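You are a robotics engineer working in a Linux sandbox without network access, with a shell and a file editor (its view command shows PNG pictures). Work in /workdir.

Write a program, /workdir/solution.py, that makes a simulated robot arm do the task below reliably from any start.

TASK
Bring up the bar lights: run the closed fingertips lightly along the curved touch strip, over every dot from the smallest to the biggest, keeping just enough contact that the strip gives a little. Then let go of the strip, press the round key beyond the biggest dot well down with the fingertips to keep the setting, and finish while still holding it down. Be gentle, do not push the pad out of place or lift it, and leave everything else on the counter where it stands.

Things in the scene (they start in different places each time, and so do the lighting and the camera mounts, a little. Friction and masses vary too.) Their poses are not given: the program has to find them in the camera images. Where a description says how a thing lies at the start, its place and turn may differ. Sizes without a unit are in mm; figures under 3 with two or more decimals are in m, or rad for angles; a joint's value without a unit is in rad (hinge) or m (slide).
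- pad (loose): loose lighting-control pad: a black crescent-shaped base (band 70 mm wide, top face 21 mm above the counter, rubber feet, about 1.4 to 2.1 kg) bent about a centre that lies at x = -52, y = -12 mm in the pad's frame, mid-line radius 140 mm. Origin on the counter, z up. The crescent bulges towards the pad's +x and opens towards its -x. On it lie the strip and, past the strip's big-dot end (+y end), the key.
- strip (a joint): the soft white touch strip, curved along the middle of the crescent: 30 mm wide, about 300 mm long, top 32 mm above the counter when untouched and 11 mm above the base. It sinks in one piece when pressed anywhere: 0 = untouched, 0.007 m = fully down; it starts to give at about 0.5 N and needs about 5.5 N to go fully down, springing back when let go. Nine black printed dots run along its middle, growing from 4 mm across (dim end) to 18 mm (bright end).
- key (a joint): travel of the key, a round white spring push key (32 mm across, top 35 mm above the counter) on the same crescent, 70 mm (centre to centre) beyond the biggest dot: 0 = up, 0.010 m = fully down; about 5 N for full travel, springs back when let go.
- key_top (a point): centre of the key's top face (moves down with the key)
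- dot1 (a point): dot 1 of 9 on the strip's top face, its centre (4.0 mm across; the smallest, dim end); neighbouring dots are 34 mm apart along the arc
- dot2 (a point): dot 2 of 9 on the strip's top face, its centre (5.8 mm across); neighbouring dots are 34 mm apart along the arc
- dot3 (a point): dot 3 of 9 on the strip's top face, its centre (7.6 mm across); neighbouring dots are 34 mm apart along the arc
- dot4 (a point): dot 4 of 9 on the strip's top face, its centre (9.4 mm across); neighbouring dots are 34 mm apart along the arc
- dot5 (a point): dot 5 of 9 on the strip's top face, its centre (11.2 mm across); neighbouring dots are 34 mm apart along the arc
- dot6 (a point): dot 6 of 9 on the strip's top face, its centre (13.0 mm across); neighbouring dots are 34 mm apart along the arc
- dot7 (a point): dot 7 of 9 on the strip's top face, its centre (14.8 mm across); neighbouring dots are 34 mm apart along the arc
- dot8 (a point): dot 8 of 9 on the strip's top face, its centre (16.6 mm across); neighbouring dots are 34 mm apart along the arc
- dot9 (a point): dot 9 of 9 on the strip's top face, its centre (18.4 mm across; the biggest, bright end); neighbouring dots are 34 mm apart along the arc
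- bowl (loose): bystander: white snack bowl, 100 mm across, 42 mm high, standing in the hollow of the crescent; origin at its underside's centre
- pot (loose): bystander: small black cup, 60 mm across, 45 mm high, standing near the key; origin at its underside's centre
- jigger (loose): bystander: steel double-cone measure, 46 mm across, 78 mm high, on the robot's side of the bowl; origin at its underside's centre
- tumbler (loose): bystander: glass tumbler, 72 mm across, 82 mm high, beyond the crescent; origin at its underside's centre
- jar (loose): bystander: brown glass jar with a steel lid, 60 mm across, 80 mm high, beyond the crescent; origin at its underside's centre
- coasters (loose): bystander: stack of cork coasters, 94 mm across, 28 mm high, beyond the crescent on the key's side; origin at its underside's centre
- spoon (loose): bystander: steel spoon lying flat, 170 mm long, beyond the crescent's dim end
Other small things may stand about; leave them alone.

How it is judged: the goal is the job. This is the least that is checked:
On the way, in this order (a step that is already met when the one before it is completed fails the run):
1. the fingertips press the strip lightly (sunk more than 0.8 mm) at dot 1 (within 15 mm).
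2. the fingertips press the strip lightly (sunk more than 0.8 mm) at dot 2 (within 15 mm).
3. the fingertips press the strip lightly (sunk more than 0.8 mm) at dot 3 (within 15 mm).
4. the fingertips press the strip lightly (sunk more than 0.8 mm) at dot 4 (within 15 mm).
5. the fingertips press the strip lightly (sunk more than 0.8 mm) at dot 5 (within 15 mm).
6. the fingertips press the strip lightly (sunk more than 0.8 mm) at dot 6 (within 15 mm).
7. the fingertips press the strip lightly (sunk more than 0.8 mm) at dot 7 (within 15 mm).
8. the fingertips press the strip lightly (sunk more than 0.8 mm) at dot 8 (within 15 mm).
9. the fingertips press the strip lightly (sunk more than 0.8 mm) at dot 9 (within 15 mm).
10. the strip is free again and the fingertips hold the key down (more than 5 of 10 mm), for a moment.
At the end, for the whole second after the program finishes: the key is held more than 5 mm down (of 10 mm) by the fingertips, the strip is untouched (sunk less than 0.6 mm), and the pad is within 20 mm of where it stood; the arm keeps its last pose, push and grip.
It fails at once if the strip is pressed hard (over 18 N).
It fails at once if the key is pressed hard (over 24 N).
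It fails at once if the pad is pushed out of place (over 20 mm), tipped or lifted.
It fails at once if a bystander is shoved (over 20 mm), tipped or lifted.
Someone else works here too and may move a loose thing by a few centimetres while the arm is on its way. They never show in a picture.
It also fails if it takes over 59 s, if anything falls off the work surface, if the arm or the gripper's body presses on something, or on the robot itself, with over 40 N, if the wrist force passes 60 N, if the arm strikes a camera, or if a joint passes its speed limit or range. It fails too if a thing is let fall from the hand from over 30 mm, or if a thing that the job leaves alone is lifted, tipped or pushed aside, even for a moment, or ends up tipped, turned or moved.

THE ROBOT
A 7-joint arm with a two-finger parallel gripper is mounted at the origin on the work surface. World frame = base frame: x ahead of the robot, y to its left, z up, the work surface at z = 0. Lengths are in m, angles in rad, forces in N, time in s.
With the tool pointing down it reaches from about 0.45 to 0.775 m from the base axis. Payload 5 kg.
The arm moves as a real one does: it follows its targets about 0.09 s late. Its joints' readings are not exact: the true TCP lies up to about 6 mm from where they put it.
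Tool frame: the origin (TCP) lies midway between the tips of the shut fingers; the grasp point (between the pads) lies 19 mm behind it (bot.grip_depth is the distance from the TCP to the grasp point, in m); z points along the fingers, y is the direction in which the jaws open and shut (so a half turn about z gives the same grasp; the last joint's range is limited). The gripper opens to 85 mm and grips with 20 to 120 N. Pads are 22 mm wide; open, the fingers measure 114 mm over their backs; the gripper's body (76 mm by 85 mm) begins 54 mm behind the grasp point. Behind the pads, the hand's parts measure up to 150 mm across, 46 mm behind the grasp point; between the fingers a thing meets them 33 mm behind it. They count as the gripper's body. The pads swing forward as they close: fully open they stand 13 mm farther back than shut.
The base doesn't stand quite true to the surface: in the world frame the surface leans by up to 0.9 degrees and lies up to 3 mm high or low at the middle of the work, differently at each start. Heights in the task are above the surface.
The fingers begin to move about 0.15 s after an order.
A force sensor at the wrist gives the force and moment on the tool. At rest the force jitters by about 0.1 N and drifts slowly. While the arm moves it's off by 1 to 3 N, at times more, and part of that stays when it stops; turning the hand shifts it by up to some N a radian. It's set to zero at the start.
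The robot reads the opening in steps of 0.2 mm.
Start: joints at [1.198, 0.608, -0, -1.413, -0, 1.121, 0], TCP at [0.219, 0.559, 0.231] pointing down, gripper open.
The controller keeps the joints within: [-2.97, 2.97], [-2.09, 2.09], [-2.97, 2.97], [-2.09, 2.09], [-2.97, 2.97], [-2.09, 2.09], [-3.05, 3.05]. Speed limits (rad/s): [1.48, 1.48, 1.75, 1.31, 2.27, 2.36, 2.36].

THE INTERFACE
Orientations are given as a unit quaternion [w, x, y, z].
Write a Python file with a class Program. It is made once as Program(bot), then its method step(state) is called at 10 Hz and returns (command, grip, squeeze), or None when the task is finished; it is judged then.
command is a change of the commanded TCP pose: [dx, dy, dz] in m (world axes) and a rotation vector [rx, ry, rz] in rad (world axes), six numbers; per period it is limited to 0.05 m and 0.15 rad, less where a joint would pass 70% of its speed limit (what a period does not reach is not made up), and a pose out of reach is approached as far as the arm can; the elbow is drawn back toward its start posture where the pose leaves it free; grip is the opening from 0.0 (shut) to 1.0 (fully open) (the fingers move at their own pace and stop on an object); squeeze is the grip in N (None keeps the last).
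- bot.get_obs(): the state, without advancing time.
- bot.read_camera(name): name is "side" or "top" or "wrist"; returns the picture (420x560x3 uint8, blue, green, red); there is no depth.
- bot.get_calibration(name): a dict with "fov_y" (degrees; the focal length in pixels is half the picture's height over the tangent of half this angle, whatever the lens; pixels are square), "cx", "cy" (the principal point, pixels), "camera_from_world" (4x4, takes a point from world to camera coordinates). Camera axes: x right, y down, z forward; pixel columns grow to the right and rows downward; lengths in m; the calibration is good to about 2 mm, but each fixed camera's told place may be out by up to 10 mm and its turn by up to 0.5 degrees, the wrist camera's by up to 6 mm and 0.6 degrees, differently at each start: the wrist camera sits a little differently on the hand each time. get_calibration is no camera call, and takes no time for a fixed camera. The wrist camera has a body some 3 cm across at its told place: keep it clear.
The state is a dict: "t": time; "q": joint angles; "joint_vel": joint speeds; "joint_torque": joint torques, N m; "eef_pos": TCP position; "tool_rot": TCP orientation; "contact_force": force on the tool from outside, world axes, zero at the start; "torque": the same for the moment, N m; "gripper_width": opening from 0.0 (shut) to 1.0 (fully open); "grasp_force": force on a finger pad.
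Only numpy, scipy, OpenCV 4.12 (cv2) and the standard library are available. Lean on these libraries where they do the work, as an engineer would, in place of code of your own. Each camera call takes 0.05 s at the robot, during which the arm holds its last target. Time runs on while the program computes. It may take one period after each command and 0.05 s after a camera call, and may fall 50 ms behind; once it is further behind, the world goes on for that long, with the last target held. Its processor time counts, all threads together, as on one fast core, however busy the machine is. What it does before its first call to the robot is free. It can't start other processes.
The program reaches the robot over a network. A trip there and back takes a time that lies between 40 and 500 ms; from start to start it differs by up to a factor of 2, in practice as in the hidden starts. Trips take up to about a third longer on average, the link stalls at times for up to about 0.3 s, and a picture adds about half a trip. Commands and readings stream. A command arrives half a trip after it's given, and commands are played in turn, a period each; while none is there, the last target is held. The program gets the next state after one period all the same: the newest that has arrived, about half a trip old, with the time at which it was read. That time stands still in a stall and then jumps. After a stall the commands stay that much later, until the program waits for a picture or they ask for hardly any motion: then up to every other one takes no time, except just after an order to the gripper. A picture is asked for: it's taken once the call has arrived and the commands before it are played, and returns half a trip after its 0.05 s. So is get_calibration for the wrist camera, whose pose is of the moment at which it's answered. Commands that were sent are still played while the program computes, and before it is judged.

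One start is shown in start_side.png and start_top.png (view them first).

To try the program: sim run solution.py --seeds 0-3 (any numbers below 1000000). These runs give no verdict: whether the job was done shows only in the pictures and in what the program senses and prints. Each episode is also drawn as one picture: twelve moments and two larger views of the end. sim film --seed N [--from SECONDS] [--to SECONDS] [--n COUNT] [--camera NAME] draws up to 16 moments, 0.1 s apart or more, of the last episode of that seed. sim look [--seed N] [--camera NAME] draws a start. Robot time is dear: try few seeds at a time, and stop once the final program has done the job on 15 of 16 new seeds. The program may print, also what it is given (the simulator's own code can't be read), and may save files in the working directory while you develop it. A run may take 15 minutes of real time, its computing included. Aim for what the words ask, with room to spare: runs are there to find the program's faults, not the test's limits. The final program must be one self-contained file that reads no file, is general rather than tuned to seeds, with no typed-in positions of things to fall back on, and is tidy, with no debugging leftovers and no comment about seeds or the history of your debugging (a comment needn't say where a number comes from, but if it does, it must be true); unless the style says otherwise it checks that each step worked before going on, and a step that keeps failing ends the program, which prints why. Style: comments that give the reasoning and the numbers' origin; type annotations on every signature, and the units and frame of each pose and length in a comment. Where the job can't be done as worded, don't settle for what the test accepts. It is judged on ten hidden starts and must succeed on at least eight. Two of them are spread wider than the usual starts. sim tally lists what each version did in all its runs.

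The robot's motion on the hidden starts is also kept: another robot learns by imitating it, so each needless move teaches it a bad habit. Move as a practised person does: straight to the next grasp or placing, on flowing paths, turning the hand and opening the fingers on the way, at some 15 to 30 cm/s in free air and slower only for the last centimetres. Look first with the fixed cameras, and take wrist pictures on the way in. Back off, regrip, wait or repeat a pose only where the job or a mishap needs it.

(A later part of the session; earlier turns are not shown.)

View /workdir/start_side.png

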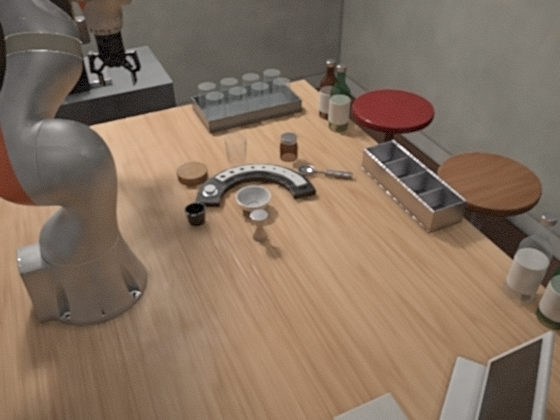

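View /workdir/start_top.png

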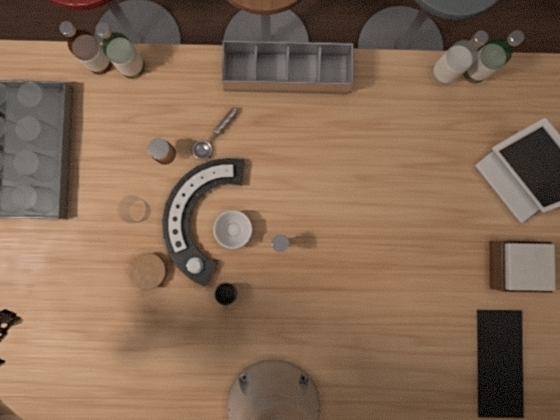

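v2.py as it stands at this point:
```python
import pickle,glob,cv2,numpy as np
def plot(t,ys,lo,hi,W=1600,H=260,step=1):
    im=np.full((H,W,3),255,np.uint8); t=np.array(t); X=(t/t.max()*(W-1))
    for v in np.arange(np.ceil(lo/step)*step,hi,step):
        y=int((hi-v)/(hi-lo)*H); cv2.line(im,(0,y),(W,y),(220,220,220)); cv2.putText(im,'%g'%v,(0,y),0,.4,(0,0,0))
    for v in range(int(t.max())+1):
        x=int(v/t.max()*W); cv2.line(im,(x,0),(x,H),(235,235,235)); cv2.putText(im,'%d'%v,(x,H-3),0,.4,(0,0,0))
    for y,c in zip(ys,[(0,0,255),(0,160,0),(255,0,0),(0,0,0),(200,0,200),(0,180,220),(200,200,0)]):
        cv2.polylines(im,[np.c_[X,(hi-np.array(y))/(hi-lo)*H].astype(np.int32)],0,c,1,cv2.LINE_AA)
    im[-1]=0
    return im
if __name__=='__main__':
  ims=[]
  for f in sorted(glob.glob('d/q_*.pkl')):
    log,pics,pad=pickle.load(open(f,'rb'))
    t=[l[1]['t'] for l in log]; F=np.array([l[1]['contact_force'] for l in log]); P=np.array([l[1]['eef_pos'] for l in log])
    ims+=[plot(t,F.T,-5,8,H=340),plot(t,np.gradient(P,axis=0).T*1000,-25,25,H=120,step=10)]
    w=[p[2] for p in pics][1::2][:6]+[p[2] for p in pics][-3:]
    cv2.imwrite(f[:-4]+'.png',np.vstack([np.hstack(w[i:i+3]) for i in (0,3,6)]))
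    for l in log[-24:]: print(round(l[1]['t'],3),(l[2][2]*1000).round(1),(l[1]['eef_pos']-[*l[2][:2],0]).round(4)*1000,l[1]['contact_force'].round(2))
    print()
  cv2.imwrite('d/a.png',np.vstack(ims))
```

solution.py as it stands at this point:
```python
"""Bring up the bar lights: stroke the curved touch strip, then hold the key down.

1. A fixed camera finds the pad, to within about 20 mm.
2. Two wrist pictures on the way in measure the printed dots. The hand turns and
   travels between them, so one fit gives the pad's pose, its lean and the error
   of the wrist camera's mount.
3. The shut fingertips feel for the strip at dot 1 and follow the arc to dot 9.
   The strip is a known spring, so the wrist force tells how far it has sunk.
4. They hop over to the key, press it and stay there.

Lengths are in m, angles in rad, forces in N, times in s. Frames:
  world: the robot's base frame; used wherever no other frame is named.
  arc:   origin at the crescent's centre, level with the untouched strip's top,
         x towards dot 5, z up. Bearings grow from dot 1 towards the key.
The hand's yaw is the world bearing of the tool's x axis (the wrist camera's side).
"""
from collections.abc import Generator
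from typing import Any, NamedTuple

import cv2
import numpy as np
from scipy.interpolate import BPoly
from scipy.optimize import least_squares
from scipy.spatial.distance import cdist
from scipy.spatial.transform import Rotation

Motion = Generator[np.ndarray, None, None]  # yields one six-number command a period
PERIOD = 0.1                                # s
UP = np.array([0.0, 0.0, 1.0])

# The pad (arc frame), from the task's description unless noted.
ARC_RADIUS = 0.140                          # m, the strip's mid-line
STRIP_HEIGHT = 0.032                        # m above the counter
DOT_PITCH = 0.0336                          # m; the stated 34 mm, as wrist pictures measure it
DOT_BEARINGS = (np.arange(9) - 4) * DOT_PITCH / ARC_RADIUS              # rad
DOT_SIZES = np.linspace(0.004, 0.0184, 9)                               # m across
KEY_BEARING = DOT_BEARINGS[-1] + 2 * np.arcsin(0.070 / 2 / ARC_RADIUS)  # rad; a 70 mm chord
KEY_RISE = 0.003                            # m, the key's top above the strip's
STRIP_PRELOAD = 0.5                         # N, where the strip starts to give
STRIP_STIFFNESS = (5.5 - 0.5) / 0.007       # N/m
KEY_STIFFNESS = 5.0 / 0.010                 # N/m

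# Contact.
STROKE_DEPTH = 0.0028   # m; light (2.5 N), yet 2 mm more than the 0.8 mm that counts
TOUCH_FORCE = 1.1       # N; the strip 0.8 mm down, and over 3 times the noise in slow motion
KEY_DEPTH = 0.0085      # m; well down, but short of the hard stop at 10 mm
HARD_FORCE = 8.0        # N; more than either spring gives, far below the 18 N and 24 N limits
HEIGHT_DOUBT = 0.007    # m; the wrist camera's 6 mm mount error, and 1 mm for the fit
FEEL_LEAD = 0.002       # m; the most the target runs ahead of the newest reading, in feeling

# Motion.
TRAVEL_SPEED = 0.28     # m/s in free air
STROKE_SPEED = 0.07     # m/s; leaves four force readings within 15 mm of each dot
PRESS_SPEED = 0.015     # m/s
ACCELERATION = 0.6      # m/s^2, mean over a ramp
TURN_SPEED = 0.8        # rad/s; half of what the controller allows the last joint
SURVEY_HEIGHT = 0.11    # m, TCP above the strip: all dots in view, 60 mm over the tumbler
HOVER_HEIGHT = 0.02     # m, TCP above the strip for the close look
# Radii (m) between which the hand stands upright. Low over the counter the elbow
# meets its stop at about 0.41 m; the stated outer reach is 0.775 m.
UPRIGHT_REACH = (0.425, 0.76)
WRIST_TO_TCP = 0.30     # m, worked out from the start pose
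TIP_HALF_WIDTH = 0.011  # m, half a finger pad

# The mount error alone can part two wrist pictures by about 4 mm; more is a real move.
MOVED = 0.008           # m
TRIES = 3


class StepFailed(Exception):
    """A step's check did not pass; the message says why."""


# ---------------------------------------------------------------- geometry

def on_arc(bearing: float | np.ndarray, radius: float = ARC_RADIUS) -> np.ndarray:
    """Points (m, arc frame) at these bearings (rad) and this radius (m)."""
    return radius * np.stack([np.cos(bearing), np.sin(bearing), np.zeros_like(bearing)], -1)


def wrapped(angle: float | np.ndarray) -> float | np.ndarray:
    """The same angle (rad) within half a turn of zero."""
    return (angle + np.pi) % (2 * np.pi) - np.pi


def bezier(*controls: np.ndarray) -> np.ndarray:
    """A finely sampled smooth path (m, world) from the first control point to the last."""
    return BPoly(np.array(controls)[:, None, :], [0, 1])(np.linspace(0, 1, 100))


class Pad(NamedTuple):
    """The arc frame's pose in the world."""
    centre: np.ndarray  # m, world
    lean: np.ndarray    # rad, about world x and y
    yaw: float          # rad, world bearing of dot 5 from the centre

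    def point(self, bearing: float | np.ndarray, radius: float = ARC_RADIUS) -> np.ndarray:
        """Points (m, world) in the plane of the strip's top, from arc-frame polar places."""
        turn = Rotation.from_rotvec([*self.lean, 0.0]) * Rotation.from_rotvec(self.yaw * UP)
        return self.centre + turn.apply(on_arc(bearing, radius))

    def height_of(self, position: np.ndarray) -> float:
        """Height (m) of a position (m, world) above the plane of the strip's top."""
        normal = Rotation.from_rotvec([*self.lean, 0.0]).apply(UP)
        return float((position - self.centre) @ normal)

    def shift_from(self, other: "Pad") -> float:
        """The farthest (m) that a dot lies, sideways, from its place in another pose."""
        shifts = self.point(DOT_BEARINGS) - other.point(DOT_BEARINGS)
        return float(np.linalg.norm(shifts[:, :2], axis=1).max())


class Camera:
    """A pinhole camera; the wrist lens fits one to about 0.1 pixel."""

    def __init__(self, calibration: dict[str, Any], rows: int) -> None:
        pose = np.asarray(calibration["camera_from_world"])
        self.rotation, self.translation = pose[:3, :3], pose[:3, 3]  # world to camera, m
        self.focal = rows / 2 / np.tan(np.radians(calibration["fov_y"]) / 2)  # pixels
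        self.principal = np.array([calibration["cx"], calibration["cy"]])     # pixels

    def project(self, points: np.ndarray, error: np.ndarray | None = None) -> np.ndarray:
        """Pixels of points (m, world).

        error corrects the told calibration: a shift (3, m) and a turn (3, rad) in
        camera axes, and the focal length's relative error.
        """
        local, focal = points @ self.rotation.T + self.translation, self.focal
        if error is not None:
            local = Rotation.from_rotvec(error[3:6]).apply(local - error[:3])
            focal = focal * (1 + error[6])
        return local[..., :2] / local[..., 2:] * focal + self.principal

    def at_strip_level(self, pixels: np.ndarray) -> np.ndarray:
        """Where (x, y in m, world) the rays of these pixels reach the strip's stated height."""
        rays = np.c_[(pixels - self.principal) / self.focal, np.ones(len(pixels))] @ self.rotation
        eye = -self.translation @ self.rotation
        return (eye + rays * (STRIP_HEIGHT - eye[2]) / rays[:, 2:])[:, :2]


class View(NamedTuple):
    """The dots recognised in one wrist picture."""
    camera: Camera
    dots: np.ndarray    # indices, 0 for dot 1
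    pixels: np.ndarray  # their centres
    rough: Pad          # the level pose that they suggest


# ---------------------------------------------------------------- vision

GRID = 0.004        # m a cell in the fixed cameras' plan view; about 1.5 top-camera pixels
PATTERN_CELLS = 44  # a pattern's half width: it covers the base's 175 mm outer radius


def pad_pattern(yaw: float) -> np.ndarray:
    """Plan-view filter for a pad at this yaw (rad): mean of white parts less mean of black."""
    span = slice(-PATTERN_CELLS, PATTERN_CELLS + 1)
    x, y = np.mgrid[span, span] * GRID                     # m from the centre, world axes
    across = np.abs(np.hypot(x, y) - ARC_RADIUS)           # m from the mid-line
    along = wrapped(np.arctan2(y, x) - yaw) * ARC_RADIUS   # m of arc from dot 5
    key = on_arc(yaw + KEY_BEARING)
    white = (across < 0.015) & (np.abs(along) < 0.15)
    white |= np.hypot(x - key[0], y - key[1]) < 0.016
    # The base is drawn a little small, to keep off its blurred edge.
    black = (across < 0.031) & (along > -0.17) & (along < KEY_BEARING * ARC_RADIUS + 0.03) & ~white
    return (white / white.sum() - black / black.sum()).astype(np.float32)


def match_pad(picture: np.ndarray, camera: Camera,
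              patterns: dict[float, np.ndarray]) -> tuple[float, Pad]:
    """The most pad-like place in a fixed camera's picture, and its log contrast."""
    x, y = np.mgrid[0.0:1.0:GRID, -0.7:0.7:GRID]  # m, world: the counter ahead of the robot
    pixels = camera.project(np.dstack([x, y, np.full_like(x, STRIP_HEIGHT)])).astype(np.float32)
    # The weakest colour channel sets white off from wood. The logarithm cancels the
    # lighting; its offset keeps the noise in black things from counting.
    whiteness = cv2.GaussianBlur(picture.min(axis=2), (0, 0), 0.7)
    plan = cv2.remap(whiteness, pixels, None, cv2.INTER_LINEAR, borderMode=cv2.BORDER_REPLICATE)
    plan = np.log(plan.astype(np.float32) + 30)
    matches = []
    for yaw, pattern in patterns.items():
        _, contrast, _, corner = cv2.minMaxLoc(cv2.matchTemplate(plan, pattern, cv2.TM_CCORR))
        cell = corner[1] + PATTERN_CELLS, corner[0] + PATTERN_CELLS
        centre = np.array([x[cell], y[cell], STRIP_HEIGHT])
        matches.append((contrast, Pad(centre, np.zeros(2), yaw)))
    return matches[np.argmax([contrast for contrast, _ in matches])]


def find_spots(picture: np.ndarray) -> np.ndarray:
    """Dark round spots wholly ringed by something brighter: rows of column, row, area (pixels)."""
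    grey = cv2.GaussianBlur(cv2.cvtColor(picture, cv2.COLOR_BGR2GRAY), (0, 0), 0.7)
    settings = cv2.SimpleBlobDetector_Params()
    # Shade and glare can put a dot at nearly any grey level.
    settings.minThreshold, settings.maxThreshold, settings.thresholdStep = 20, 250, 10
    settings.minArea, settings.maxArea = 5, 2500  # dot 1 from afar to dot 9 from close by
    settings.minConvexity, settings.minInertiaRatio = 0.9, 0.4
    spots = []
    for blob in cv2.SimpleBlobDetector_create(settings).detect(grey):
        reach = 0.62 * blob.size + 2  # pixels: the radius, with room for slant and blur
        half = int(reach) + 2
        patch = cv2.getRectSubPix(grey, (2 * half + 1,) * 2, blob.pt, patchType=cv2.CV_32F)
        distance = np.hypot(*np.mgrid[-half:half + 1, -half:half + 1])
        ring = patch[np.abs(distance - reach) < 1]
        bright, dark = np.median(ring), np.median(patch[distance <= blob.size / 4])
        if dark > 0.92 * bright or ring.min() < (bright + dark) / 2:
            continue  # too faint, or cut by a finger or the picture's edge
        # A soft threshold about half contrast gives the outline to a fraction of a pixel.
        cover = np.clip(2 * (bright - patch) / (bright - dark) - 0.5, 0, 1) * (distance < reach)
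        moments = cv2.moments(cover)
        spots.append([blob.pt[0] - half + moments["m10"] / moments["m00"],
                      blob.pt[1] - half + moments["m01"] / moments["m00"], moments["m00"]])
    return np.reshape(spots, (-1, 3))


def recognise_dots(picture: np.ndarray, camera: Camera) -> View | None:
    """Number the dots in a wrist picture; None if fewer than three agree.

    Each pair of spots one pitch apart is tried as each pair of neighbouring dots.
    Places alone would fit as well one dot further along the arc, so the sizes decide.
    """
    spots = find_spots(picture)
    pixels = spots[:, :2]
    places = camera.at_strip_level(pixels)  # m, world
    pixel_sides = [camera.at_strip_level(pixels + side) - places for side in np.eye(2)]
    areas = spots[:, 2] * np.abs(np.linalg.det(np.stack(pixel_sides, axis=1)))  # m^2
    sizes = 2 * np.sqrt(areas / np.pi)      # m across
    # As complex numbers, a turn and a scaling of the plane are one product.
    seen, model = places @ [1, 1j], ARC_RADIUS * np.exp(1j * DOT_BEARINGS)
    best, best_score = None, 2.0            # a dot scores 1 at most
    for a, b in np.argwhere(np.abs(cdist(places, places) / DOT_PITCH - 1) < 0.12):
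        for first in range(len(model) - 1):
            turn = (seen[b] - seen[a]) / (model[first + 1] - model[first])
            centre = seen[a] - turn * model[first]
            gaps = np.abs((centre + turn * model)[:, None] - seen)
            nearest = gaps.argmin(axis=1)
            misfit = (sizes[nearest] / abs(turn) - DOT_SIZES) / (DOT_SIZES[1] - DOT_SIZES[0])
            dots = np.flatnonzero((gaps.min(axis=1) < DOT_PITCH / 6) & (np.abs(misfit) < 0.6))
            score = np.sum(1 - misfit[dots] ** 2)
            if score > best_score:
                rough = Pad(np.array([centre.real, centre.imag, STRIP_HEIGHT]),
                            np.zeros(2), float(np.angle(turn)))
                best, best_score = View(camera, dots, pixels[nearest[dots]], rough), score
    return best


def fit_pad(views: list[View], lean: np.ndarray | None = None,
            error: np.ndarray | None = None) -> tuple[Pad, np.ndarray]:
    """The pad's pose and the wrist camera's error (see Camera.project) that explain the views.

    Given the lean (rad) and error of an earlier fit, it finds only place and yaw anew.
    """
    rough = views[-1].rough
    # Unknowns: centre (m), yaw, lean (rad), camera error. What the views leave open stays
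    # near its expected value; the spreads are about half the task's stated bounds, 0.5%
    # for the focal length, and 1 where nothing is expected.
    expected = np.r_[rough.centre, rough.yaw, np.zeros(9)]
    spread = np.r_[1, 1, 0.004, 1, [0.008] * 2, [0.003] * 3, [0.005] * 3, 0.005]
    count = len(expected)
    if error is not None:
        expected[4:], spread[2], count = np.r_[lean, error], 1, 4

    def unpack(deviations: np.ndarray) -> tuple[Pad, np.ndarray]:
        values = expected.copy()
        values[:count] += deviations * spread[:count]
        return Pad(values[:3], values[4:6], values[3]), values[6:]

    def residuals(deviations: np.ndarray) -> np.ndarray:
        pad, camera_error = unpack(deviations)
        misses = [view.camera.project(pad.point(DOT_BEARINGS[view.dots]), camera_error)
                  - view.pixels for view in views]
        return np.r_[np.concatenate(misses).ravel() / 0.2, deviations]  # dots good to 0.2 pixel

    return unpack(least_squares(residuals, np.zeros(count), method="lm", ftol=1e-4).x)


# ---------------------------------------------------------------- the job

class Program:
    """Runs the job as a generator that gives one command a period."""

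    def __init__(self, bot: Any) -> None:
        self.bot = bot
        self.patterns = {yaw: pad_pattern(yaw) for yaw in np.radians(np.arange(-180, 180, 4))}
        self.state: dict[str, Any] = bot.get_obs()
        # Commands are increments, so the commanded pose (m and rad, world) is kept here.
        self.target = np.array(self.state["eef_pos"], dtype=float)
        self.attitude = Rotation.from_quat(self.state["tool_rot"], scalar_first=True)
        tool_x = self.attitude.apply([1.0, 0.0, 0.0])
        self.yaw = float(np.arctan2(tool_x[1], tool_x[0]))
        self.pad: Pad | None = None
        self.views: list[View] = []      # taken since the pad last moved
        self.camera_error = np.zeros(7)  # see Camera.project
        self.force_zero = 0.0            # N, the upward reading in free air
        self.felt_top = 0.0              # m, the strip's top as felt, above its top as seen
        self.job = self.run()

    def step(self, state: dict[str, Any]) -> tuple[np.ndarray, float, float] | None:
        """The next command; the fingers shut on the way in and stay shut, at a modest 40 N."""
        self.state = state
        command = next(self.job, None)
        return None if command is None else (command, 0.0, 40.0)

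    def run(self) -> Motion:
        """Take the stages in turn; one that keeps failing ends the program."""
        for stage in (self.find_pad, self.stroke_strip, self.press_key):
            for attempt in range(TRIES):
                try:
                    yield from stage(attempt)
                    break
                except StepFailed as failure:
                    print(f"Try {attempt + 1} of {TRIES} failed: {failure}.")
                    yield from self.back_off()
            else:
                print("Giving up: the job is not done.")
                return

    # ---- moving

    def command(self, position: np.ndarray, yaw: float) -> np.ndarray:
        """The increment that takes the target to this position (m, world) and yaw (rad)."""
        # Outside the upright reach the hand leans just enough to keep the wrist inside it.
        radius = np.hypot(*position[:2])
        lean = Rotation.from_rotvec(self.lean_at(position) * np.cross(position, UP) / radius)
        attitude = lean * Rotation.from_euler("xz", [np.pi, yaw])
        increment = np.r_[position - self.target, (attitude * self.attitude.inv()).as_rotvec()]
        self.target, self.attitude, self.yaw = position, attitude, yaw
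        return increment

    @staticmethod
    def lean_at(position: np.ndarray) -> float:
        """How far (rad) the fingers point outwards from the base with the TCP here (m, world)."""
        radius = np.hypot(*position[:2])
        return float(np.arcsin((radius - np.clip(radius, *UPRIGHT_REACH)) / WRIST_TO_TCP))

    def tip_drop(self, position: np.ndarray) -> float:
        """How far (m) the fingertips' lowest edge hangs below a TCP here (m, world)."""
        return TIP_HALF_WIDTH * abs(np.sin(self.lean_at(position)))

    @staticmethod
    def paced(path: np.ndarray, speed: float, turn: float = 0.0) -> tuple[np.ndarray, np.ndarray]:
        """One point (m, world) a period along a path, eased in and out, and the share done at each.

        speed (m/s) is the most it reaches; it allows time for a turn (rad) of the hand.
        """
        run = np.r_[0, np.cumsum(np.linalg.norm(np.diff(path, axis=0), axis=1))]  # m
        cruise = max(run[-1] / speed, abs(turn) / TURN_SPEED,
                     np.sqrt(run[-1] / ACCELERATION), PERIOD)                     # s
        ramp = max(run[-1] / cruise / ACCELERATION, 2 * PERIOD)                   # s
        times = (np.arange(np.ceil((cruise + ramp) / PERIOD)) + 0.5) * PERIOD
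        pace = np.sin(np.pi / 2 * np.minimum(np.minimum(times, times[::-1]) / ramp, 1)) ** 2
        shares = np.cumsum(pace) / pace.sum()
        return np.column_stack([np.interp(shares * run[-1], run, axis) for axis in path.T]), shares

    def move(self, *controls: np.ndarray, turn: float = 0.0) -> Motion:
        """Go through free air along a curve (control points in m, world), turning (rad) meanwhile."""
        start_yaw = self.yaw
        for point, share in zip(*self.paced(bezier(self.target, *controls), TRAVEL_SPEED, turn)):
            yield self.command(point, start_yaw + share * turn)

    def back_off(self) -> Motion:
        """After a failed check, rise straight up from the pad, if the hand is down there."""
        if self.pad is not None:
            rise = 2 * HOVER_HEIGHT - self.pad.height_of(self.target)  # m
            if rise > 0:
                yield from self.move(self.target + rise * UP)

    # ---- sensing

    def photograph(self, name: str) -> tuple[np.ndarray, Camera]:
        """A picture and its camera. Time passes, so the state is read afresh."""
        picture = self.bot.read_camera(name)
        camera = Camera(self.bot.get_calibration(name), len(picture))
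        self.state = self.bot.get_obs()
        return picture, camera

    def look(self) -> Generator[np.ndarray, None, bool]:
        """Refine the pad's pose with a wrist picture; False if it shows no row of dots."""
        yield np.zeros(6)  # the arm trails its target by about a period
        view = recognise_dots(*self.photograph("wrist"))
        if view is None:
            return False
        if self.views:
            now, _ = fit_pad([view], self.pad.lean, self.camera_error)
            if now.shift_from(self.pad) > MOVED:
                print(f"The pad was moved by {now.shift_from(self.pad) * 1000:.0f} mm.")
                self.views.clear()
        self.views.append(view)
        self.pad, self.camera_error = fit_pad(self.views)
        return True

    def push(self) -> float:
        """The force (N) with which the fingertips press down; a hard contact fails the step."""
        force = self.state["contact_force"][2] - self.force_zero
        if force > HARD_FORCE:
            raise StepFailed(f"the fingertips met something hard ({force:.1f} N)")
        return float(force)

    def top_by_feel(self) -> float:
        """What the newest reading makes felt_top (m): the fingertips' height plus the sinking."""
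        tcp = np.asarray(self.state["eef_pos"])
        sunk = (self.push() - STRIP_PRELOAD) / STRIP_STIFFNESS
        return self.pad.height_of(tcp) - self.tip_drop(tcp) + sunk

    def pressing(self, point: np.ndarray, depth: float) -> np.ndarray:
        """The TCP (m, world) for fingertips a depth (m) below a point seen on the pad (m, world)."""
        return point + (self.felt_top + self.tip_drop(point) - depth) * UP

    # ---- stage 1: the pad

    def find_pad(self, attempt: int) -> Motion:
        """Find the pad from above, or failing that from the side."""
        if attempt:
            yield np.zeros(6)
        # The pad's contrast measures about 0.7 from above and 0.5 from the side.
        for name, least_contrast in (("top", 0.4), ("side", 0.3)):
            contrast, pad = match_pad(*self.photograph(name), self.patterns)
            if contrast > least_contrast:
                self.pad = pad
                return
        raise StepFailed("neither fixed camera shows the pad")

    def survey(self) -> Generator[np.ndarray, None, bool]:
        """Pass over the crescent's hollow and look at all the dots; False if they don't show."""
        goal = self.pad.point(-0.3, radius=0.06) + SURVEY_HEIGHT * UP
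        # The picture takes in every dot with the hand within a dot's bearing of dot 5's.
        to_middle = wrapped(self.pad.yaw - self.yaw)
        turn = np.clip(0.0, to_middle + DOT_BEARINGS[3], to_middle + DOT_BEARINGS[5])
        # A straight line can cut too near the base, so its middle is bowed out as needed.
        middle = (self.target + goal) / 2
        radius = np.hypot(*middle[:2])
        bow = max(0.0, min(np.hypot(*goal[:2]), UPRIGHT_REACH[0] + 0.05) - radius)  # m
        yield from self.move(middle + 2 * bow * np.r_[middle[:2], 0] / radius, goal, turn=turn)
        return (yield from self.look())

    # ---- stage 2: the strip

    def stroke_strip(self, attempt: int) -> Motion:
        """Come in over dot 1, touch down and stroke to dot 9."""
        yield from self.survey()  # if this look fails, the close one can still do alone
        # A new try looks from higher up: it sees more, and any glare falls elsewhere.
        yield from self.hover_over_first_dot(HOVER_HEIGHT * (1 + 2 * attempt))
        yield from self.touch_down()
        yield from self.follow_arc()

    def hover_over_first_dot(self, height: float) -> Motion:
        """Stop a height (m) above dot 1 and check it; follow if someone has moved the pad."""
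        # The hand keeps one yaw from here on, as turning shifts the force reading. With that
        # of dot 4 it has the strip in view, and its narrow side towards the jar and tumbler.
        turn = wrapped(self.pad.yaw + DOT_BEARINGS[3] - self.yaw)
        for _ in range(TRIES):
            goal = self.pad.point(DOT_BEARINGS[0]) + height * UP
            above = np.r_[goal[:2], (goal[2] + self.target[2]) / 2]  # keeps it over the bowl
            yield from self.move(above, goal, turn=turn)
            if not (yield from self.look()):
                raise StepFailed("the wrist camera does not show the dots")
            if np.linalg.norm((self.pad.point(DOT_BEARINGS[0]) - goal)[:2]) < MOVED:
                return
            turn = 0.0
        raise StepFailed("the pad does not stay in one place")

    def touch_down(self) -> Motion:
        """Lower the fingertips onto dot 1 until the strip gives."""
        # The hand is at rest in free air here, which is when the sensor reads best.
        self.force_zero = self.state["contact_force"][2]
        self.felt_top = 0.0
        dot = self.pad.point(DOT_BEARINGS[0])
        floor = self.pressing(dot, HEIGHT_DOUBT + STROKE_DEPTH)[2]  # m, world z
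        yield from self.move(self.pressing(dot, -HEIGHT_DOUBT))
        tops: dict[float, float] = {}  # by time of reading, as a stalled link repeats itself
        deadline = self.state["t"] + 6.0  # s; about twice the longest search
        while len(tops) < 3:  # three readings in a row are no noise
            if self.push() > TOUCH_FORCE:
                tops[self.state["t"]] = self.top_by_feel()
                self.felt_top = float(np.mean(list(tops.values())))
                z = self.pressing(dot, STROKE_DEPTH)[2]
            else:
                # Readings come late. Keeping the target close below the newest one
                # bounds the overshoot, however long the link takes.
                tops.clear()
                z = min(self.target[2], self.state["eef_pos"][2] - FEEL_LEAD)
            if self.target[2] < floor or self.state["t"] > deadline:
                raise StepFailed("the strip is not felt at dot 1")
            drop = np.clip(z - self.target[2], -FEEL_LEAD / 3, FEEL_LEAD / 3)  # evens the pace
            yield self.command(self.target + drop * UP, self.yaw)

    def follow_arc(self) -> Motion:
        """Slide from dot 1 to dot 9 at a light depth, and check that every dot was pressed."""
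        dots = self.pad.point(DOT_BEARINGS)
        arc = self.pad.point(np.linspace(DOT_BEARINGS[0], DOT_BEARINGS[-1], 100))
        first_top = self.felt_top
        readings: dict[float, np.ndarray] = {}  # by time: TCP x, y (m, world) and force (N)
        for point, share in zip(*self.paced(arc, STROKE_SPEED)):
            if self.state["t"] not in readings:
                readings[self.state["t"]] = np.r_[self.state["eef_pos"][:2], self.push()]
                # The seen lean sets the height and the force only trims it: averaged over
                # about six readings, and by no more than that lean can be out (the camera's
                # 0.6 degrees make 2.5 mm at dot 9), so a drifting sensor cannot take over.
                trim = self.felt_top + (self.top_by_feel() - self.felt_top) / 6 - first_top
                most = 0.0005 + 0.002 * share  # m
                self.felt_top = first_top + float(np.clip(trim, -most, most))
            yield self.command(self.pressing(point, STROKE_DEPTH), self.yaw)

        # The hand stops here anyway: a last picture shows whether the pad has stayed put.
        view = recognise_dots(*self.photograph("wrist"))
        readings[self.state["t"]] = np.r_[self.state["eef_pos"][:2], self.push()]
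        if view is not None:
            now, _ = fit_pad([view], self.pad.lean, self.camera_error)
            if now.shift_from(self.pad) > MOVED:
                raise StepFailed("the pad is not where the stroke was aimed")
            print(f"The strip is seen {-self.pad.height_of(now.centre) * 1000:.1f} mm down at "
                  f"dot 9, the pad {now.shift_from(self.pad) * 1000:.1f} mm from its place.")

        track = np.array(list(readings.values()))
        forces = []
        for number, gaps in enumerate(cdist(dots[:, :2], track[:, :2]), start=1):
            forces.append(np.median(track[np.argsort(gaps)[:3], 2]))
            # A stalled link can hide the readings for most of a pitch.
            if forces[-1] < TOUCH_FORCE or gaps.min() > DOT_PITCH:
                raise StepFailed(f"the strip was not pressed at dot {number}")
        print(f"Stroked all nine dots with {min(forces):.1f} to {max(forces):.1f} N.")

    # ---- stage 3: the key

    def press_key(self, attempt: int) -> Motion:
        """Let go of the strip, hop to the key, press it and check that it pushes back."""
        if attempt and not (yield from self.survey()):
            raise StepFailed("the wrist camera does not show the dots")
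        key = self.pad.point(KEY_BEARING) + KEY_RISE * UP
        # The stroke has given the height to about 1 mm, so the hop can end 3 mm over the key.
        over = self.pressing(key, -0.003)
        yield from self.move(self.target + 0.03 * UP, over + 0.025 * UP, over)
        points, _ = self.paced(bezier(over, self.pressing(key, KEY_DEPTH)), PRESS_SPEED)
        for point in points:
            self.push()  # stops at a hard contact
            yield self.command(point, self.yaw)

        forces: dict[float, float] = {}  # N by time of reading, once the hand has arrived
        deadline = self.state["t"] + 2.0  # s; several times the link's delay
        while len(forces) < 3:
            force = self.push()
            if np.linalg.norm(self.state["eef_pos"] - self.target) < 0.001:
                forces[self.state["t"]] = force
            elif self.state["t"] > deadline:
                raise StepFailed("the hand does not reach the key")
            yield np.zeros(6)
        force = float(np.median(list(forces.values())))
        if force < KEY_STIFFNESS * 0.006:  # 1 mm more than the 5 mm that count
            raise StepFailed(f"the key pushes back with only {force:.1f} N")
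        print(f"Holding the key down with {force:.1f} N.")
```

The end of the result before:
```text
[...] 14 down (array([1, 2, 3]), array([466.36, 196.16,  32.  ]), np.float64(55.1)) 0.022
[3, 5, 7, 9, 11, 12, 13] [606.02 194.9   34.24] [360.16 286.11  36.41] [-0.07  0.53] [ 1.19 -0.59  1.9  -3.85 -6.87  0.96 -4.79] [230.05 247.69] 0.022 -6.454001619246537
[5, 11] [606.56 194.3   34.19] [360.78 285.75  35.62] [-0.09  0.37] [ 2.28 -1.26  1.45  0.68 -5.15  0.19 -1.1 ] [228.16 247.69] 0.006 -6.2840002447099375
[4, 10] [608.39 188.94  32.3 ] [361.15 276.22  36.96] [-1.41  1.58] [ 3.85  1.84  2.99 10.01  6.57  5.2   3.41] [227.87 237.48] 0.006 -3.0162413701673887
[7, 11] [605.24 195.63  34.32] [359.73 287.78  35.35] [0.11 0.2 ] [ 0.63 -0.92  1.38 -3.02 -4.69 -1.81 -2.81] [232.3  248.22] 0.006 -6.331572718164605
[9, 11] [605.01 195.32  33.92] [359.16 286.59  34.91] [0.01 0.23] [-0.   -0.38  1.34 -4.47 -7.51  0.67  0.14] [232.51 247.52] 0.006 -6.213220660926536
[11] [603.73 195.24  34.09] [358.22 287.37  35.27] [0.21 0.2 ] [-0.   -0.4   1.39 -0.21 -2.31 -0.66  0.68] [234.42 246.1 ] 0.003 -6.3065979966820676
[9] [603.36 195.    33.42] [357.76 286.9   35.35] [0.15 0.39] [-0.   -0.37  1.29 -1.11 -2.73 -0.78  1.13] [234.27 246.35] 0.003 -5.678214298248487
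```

```bash
cd /workdir; python3 - <<'E'
s=open('solution.py').read()
def rep(a,b):
    global s
    assert s.count(a)==1,a
    s=s.replace(a,b)
rep('''    def look(self) ->''','''    def wrist_view(self) -> Generator[np.ndarray, None, View | None]:
        """The dots as the wrist camera sees them from the end of the current move."""
        # The camera's pose is told for a later moment than the picture's, so the arm,
        # which trails its target, must have come to rest for the two to agree.
        for _ in range(2):
            yield np.zeros(6)
        return recognise_dots(*self.photograph("wrist"))

    def look(self) ->''')
rep('''        yield np.zeros(6)  # the arm trails its target by about a period
        view = recognise_dots(*self.photograph("wrist"))
''','''        view = yield from self.wrist_view()
''')
rep('''        view = recognise_dots(*self.photograph("wrist"))
''','''        view = yield from self.wrist_view()
''')
rep('np.zeros(9)]','np.zeros(8), FOCAL_ERROR]')
rep('''# The mount error alone''','''# Fits to pictures of the pad from seven poses make the wrist lens this much shorter than told.
FOCAL_ERROR = -0.006    # relative
# The mount error alone''')
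open('solution.py','w').write(s)
E
cat solution.py dbg_tail.py > dbg.py; sim run dbg.py --seeds 0-3
cat > v3.py <<'E'
import sys,os
from v2 import *
ims=[];e=[]
for f in sorted(glob.glob('d/r_*.pkl'),key=os.path.getmtime)[-int(sys.argv[1]):]:
    log,pics,pads=pickle.load(open(f,'rb')); print(f)
    t=[l[1]['t'] for l in log]; F=np.array([l[1]['contact_force'] for l in log]); P=np.array([l[1]['eef_pos'] for l in log])
    sp=np.r_[0,np.linalg.norm(np.diff(P,axis=0),axis=1)/np.maximum(np.diff(t),.01)]*100
    ims.append(np.hstack([plot(t,F.T,-4,7,W=800,H=300),plot(t,[sp,P[:,2]*1000],0,50,W=800,H=300,step=5)]))
    e.append(np.hstack([p[1] for p in pics[-4:]]))
cv2.imwrite('d/a.png',np.vstack(ims)); cv2.imwrite('d/b.png',cv2.resize(np.vstack(e),None,fx=.75,fy=.75,interpolation=cv2.INTER_AREA))
E
python3 v3.py 4
```

View /workdir/d/a.png

View /workdir/d/b.png

```text
seed 0: ran (15.92 s, 0.09 s of it while the program computed)
  peaks (forces smoothed over 0.04 s; joint_speed as a share of its limit): {'wrist_N': 4.14, 'joint_speed': 0.36}
  printed:
    t 0.0 cpu 0.09 [ 496. -128.   32.] [0. 0.] -44.0 [0. 0. 0. 0. 0. 0. 0.] []
    t 3.8 cpu 0.02 [ 484.7 -133.6   36.7] [ 0.6  -0.28] -43.3 [-0.  -0.7  2.6 -1.3 -4.6 -1.3 -3.5] [9]
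    t 5.3 cpu 0.02 [ 487.2 -132.5   36.9] [ 0.5 -0.3] -43.4 [-2.2 -2.1  2.3 -1.5 -5.  -3.2 -5.2] [9, 3]
    The strip is seen 2.5 mm down at dot 9, the pad 0.8 mm from its place.
    Stroked all nine dots with 1.8 to 2.7 N.
    Holding the key down with 4.3 N.
    d/r_4871_-1325.pkl
    felt [ 0.2  0.4  0.4  0.5  0.2 -0.   0.2  0.1  0.1] zero -0.28
seed 1: ran (14.47 s, 0.09 s of it while the program computed)
  peaks (forces smoothed over 0.04 s; joint_speed as a share of its limit): {'wrist_N': 4.6, 'joint_speed': 0.48}
  printed:
    t 0.0 cpu 0.09 [456. 208.  32.] [0. 0.] 56.0 [0. 0. 0. 0. 0. 0. 0.] []
    t 2.5 cpu 0.01 [463.5 194.9  35.4] [0.12 0.43] 55.0 [-0.  -0.5  1.8 -1.  -3.1 -0.9 -4.6] [9]
    t 4.0 cpu 0.02 [466.4 193.9  35.4] [0.06 0.45] 55.1 [ 2.7 -0.5  1.8 -1.8 -3.9  1.3 -4.6] [9, 3]
    The strip is seen 3.3 mm down at dot 9, the pad 0.5 mm from its place.
    Stroked all nine dots with 2.1 to 2.4 N.
    Holding the key down with 4.4 N.
    d/r_4663_1939.pkl
    felt [-0.2 -0.4 -0.4 -0.3 -0.4 -0.5 -0.5 -0.4 -0.4] zero 0.39
seed 2: ran (15.69 s, 0.09 s of it while the program computed)
  peaks (forces smoothed over 0.04 s; joint_speed as a share of its limit): {'wrist_N': 4.42, 'joint_speed': 0.38}
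  printed:
    t 0.0 cpu 0.09 [ 440. -108.   32.] [0. 0.] -64.0 [0. 0. 0. 0. 0. 0. 0.] []
    t 3.8 cpu 0.02 [ 426.4 -110.4   32.4] [ 0.31 -0.09] -64.3 [-0.  -0.1  0.2 -1.3 -1.8 -0.5 -4.9] [9]
    t 5.3 cpu 0.02 [ 429.6 -112.6   32.3] [ 0.58 -0.26] -64.3 [ 0.2 -3.6 -0.8 -2.3  3.1  1.3 -2.8] [9, 3]
    The strip is seen 2.3 mm down at dot 9, the pad 1.4 mm from its place.
    Stroked all nine dots with 1.9 to 2.7 N.
    Holding the key down with 3.6 N.
    d/r_4296_-1126.pkl
    felt [0.4 0.4 0.1 0.2 0.2 0.2 0.1 0.6 0.6] zero 0.26
seed 3: ran (15.94 s, 0.09 s of it while the program computed)
  peaks (forces smoothed over 0.04 s; joint_speed as a share of its limit): {'wrist_N': 4.45, 'joint_speed': 0.41}
  printed:
    t 0.0 cpu 0.10 [412. -64.  32.] [0. 0.] 0.0 [0. 0. 0. 0. 0. 0. 0.] []
    t 3.4 cpu 0.02 [412.7 -60.5  34.5] [ 0.37 -0.32] 0.3 [-0.  -0.4  1.3  2.2 -2.1 -0.6 -5.2] [9]
    t 4.8 cpu 0.02 [411.6 -61.8  34.5] [ 0.2  -0.56] 0.3 [-0.   1.2  1.8  1.9 -5.8 -1.8 -7.3] [9, 3]
    The strip is seen 3.0 mm down at dot 9, the pad 1.3 mm from its place.
    Stroked all nine dots with 2.3 to 3.0 N.
    Holding the key down with 4.0 N.
    d/r_4115_-617.pkl
    felt [-3.1 -2.8 -2.7 -2.8 -2.4 -2.3 -2.6 -2.7 -2.8] zero -0.37
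seed 0 drawn, picture: /workdir/pics/film_13_0.png
seed 1 drawn, picture: /workdir/pics/film_13_1.png
seed 2 drawn, picture: /workdir/pics/film_13_2.png
seed 3 drawn, picture: /workdir/pics/film_13_3.png
4 run
d/r_4663_1939.pkl
d/r_4115_-617.pkl
d/r_4296_-1126.pkl
d/r_4871_-1325.pkl
```

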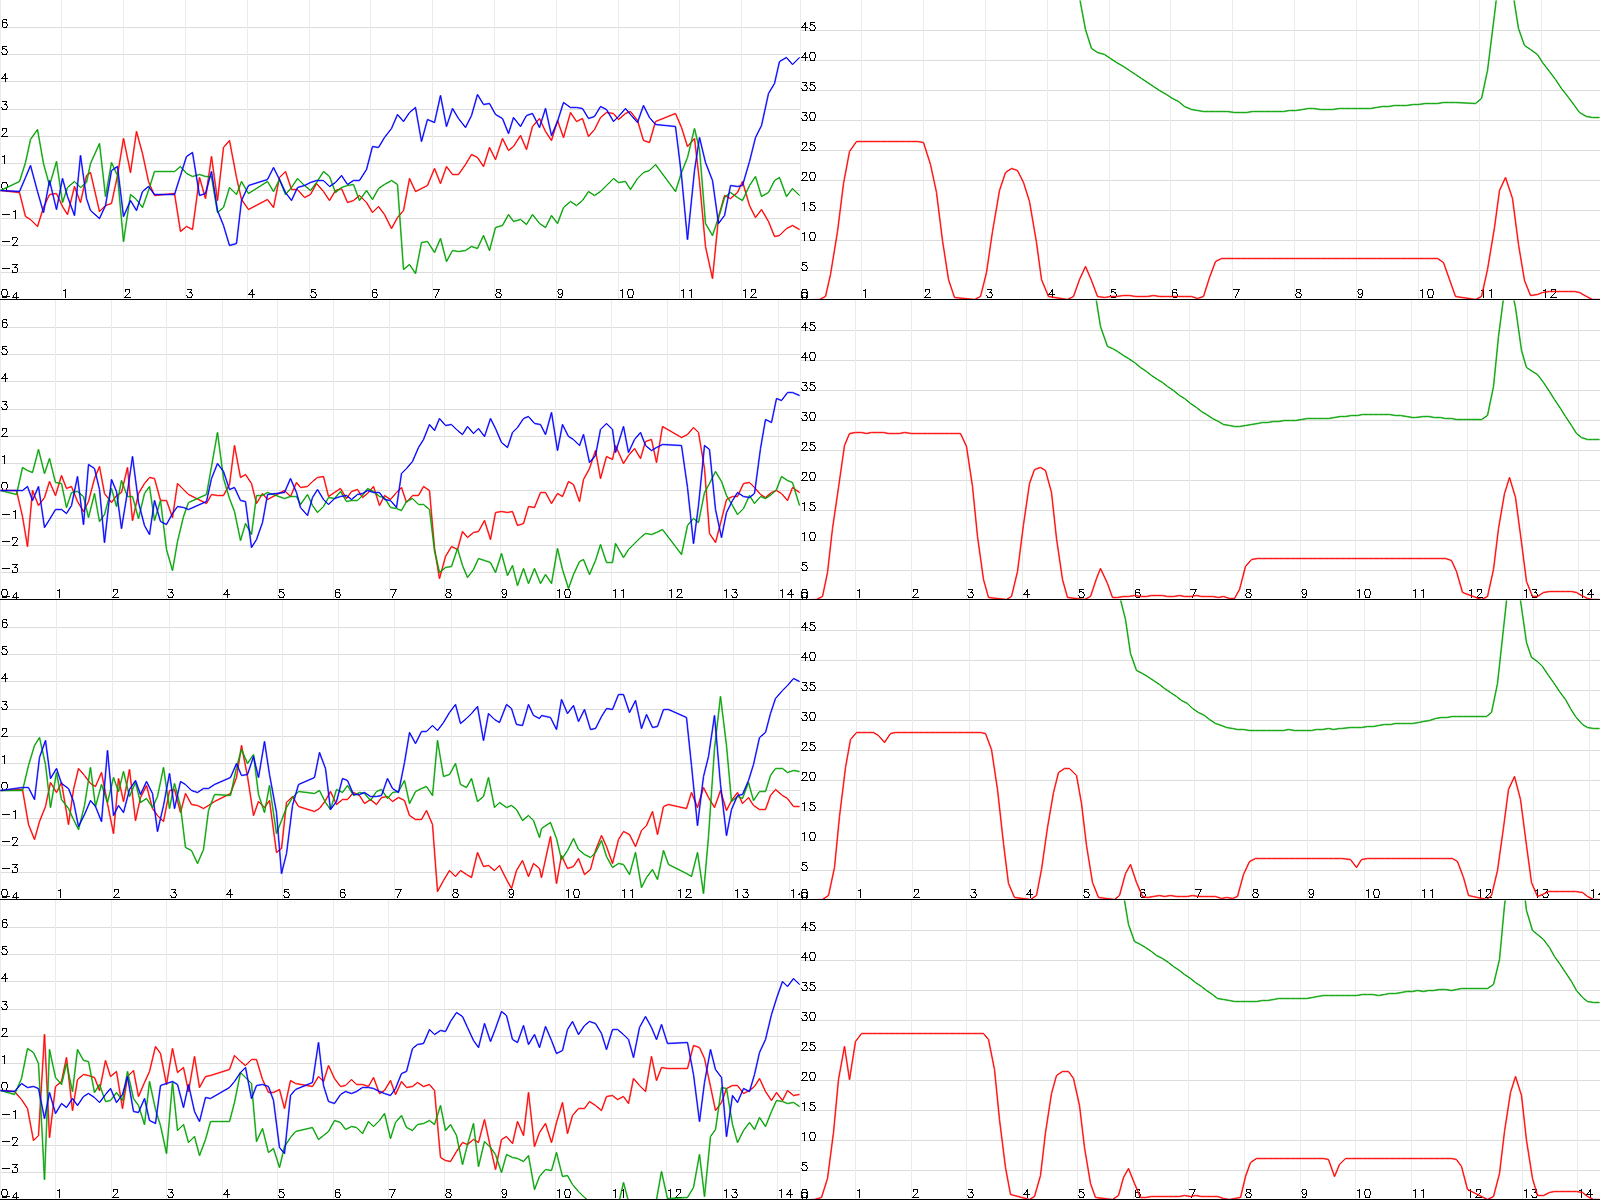

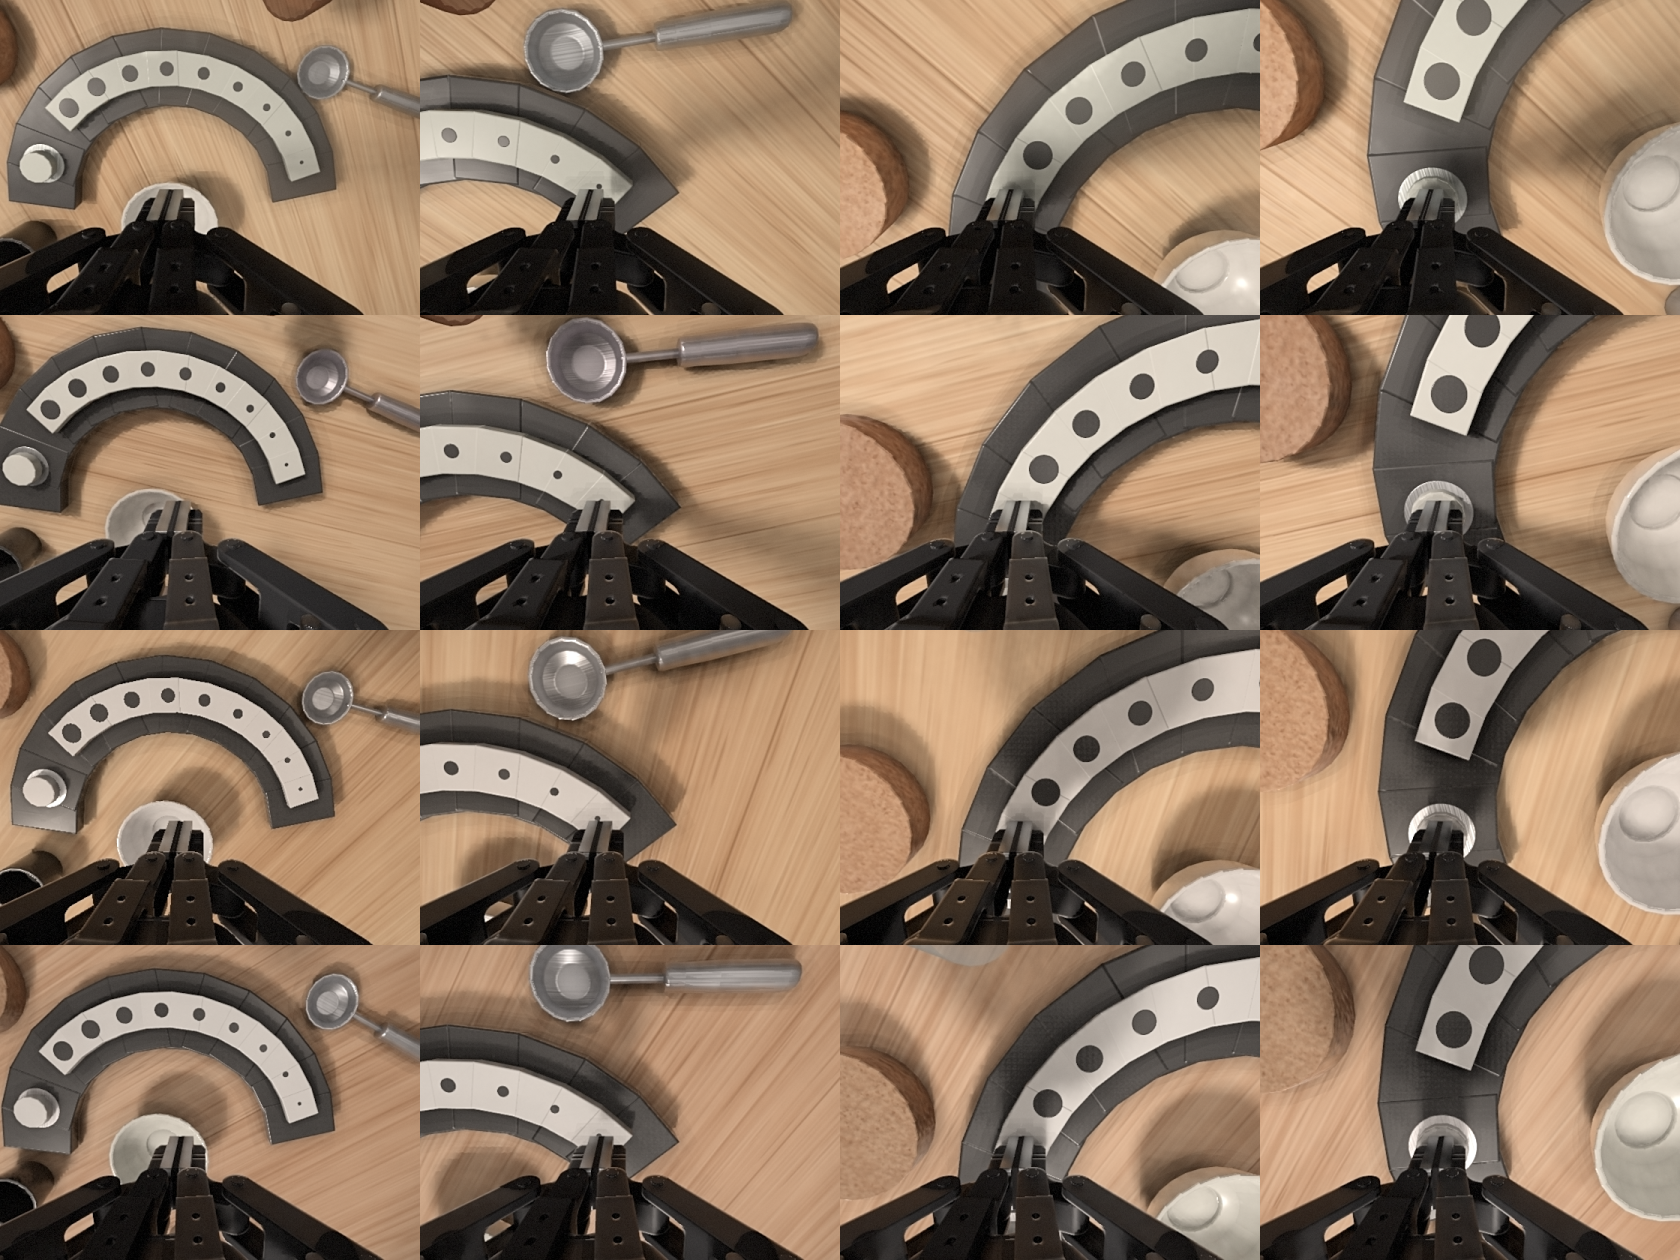

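```bash
cd /workdir; sim film --seed 1 --from 0 --to 4.5 --n 16 --camera side; ls -t pics | head -3; cp pics/$(ls -t pics | head -1) d/a.png
```

View /workdir/d/a.png

```text
picture: /workdir/pics/part_0_1.png
part_0_1.png
film_13_3.png
film_13_2.png
```

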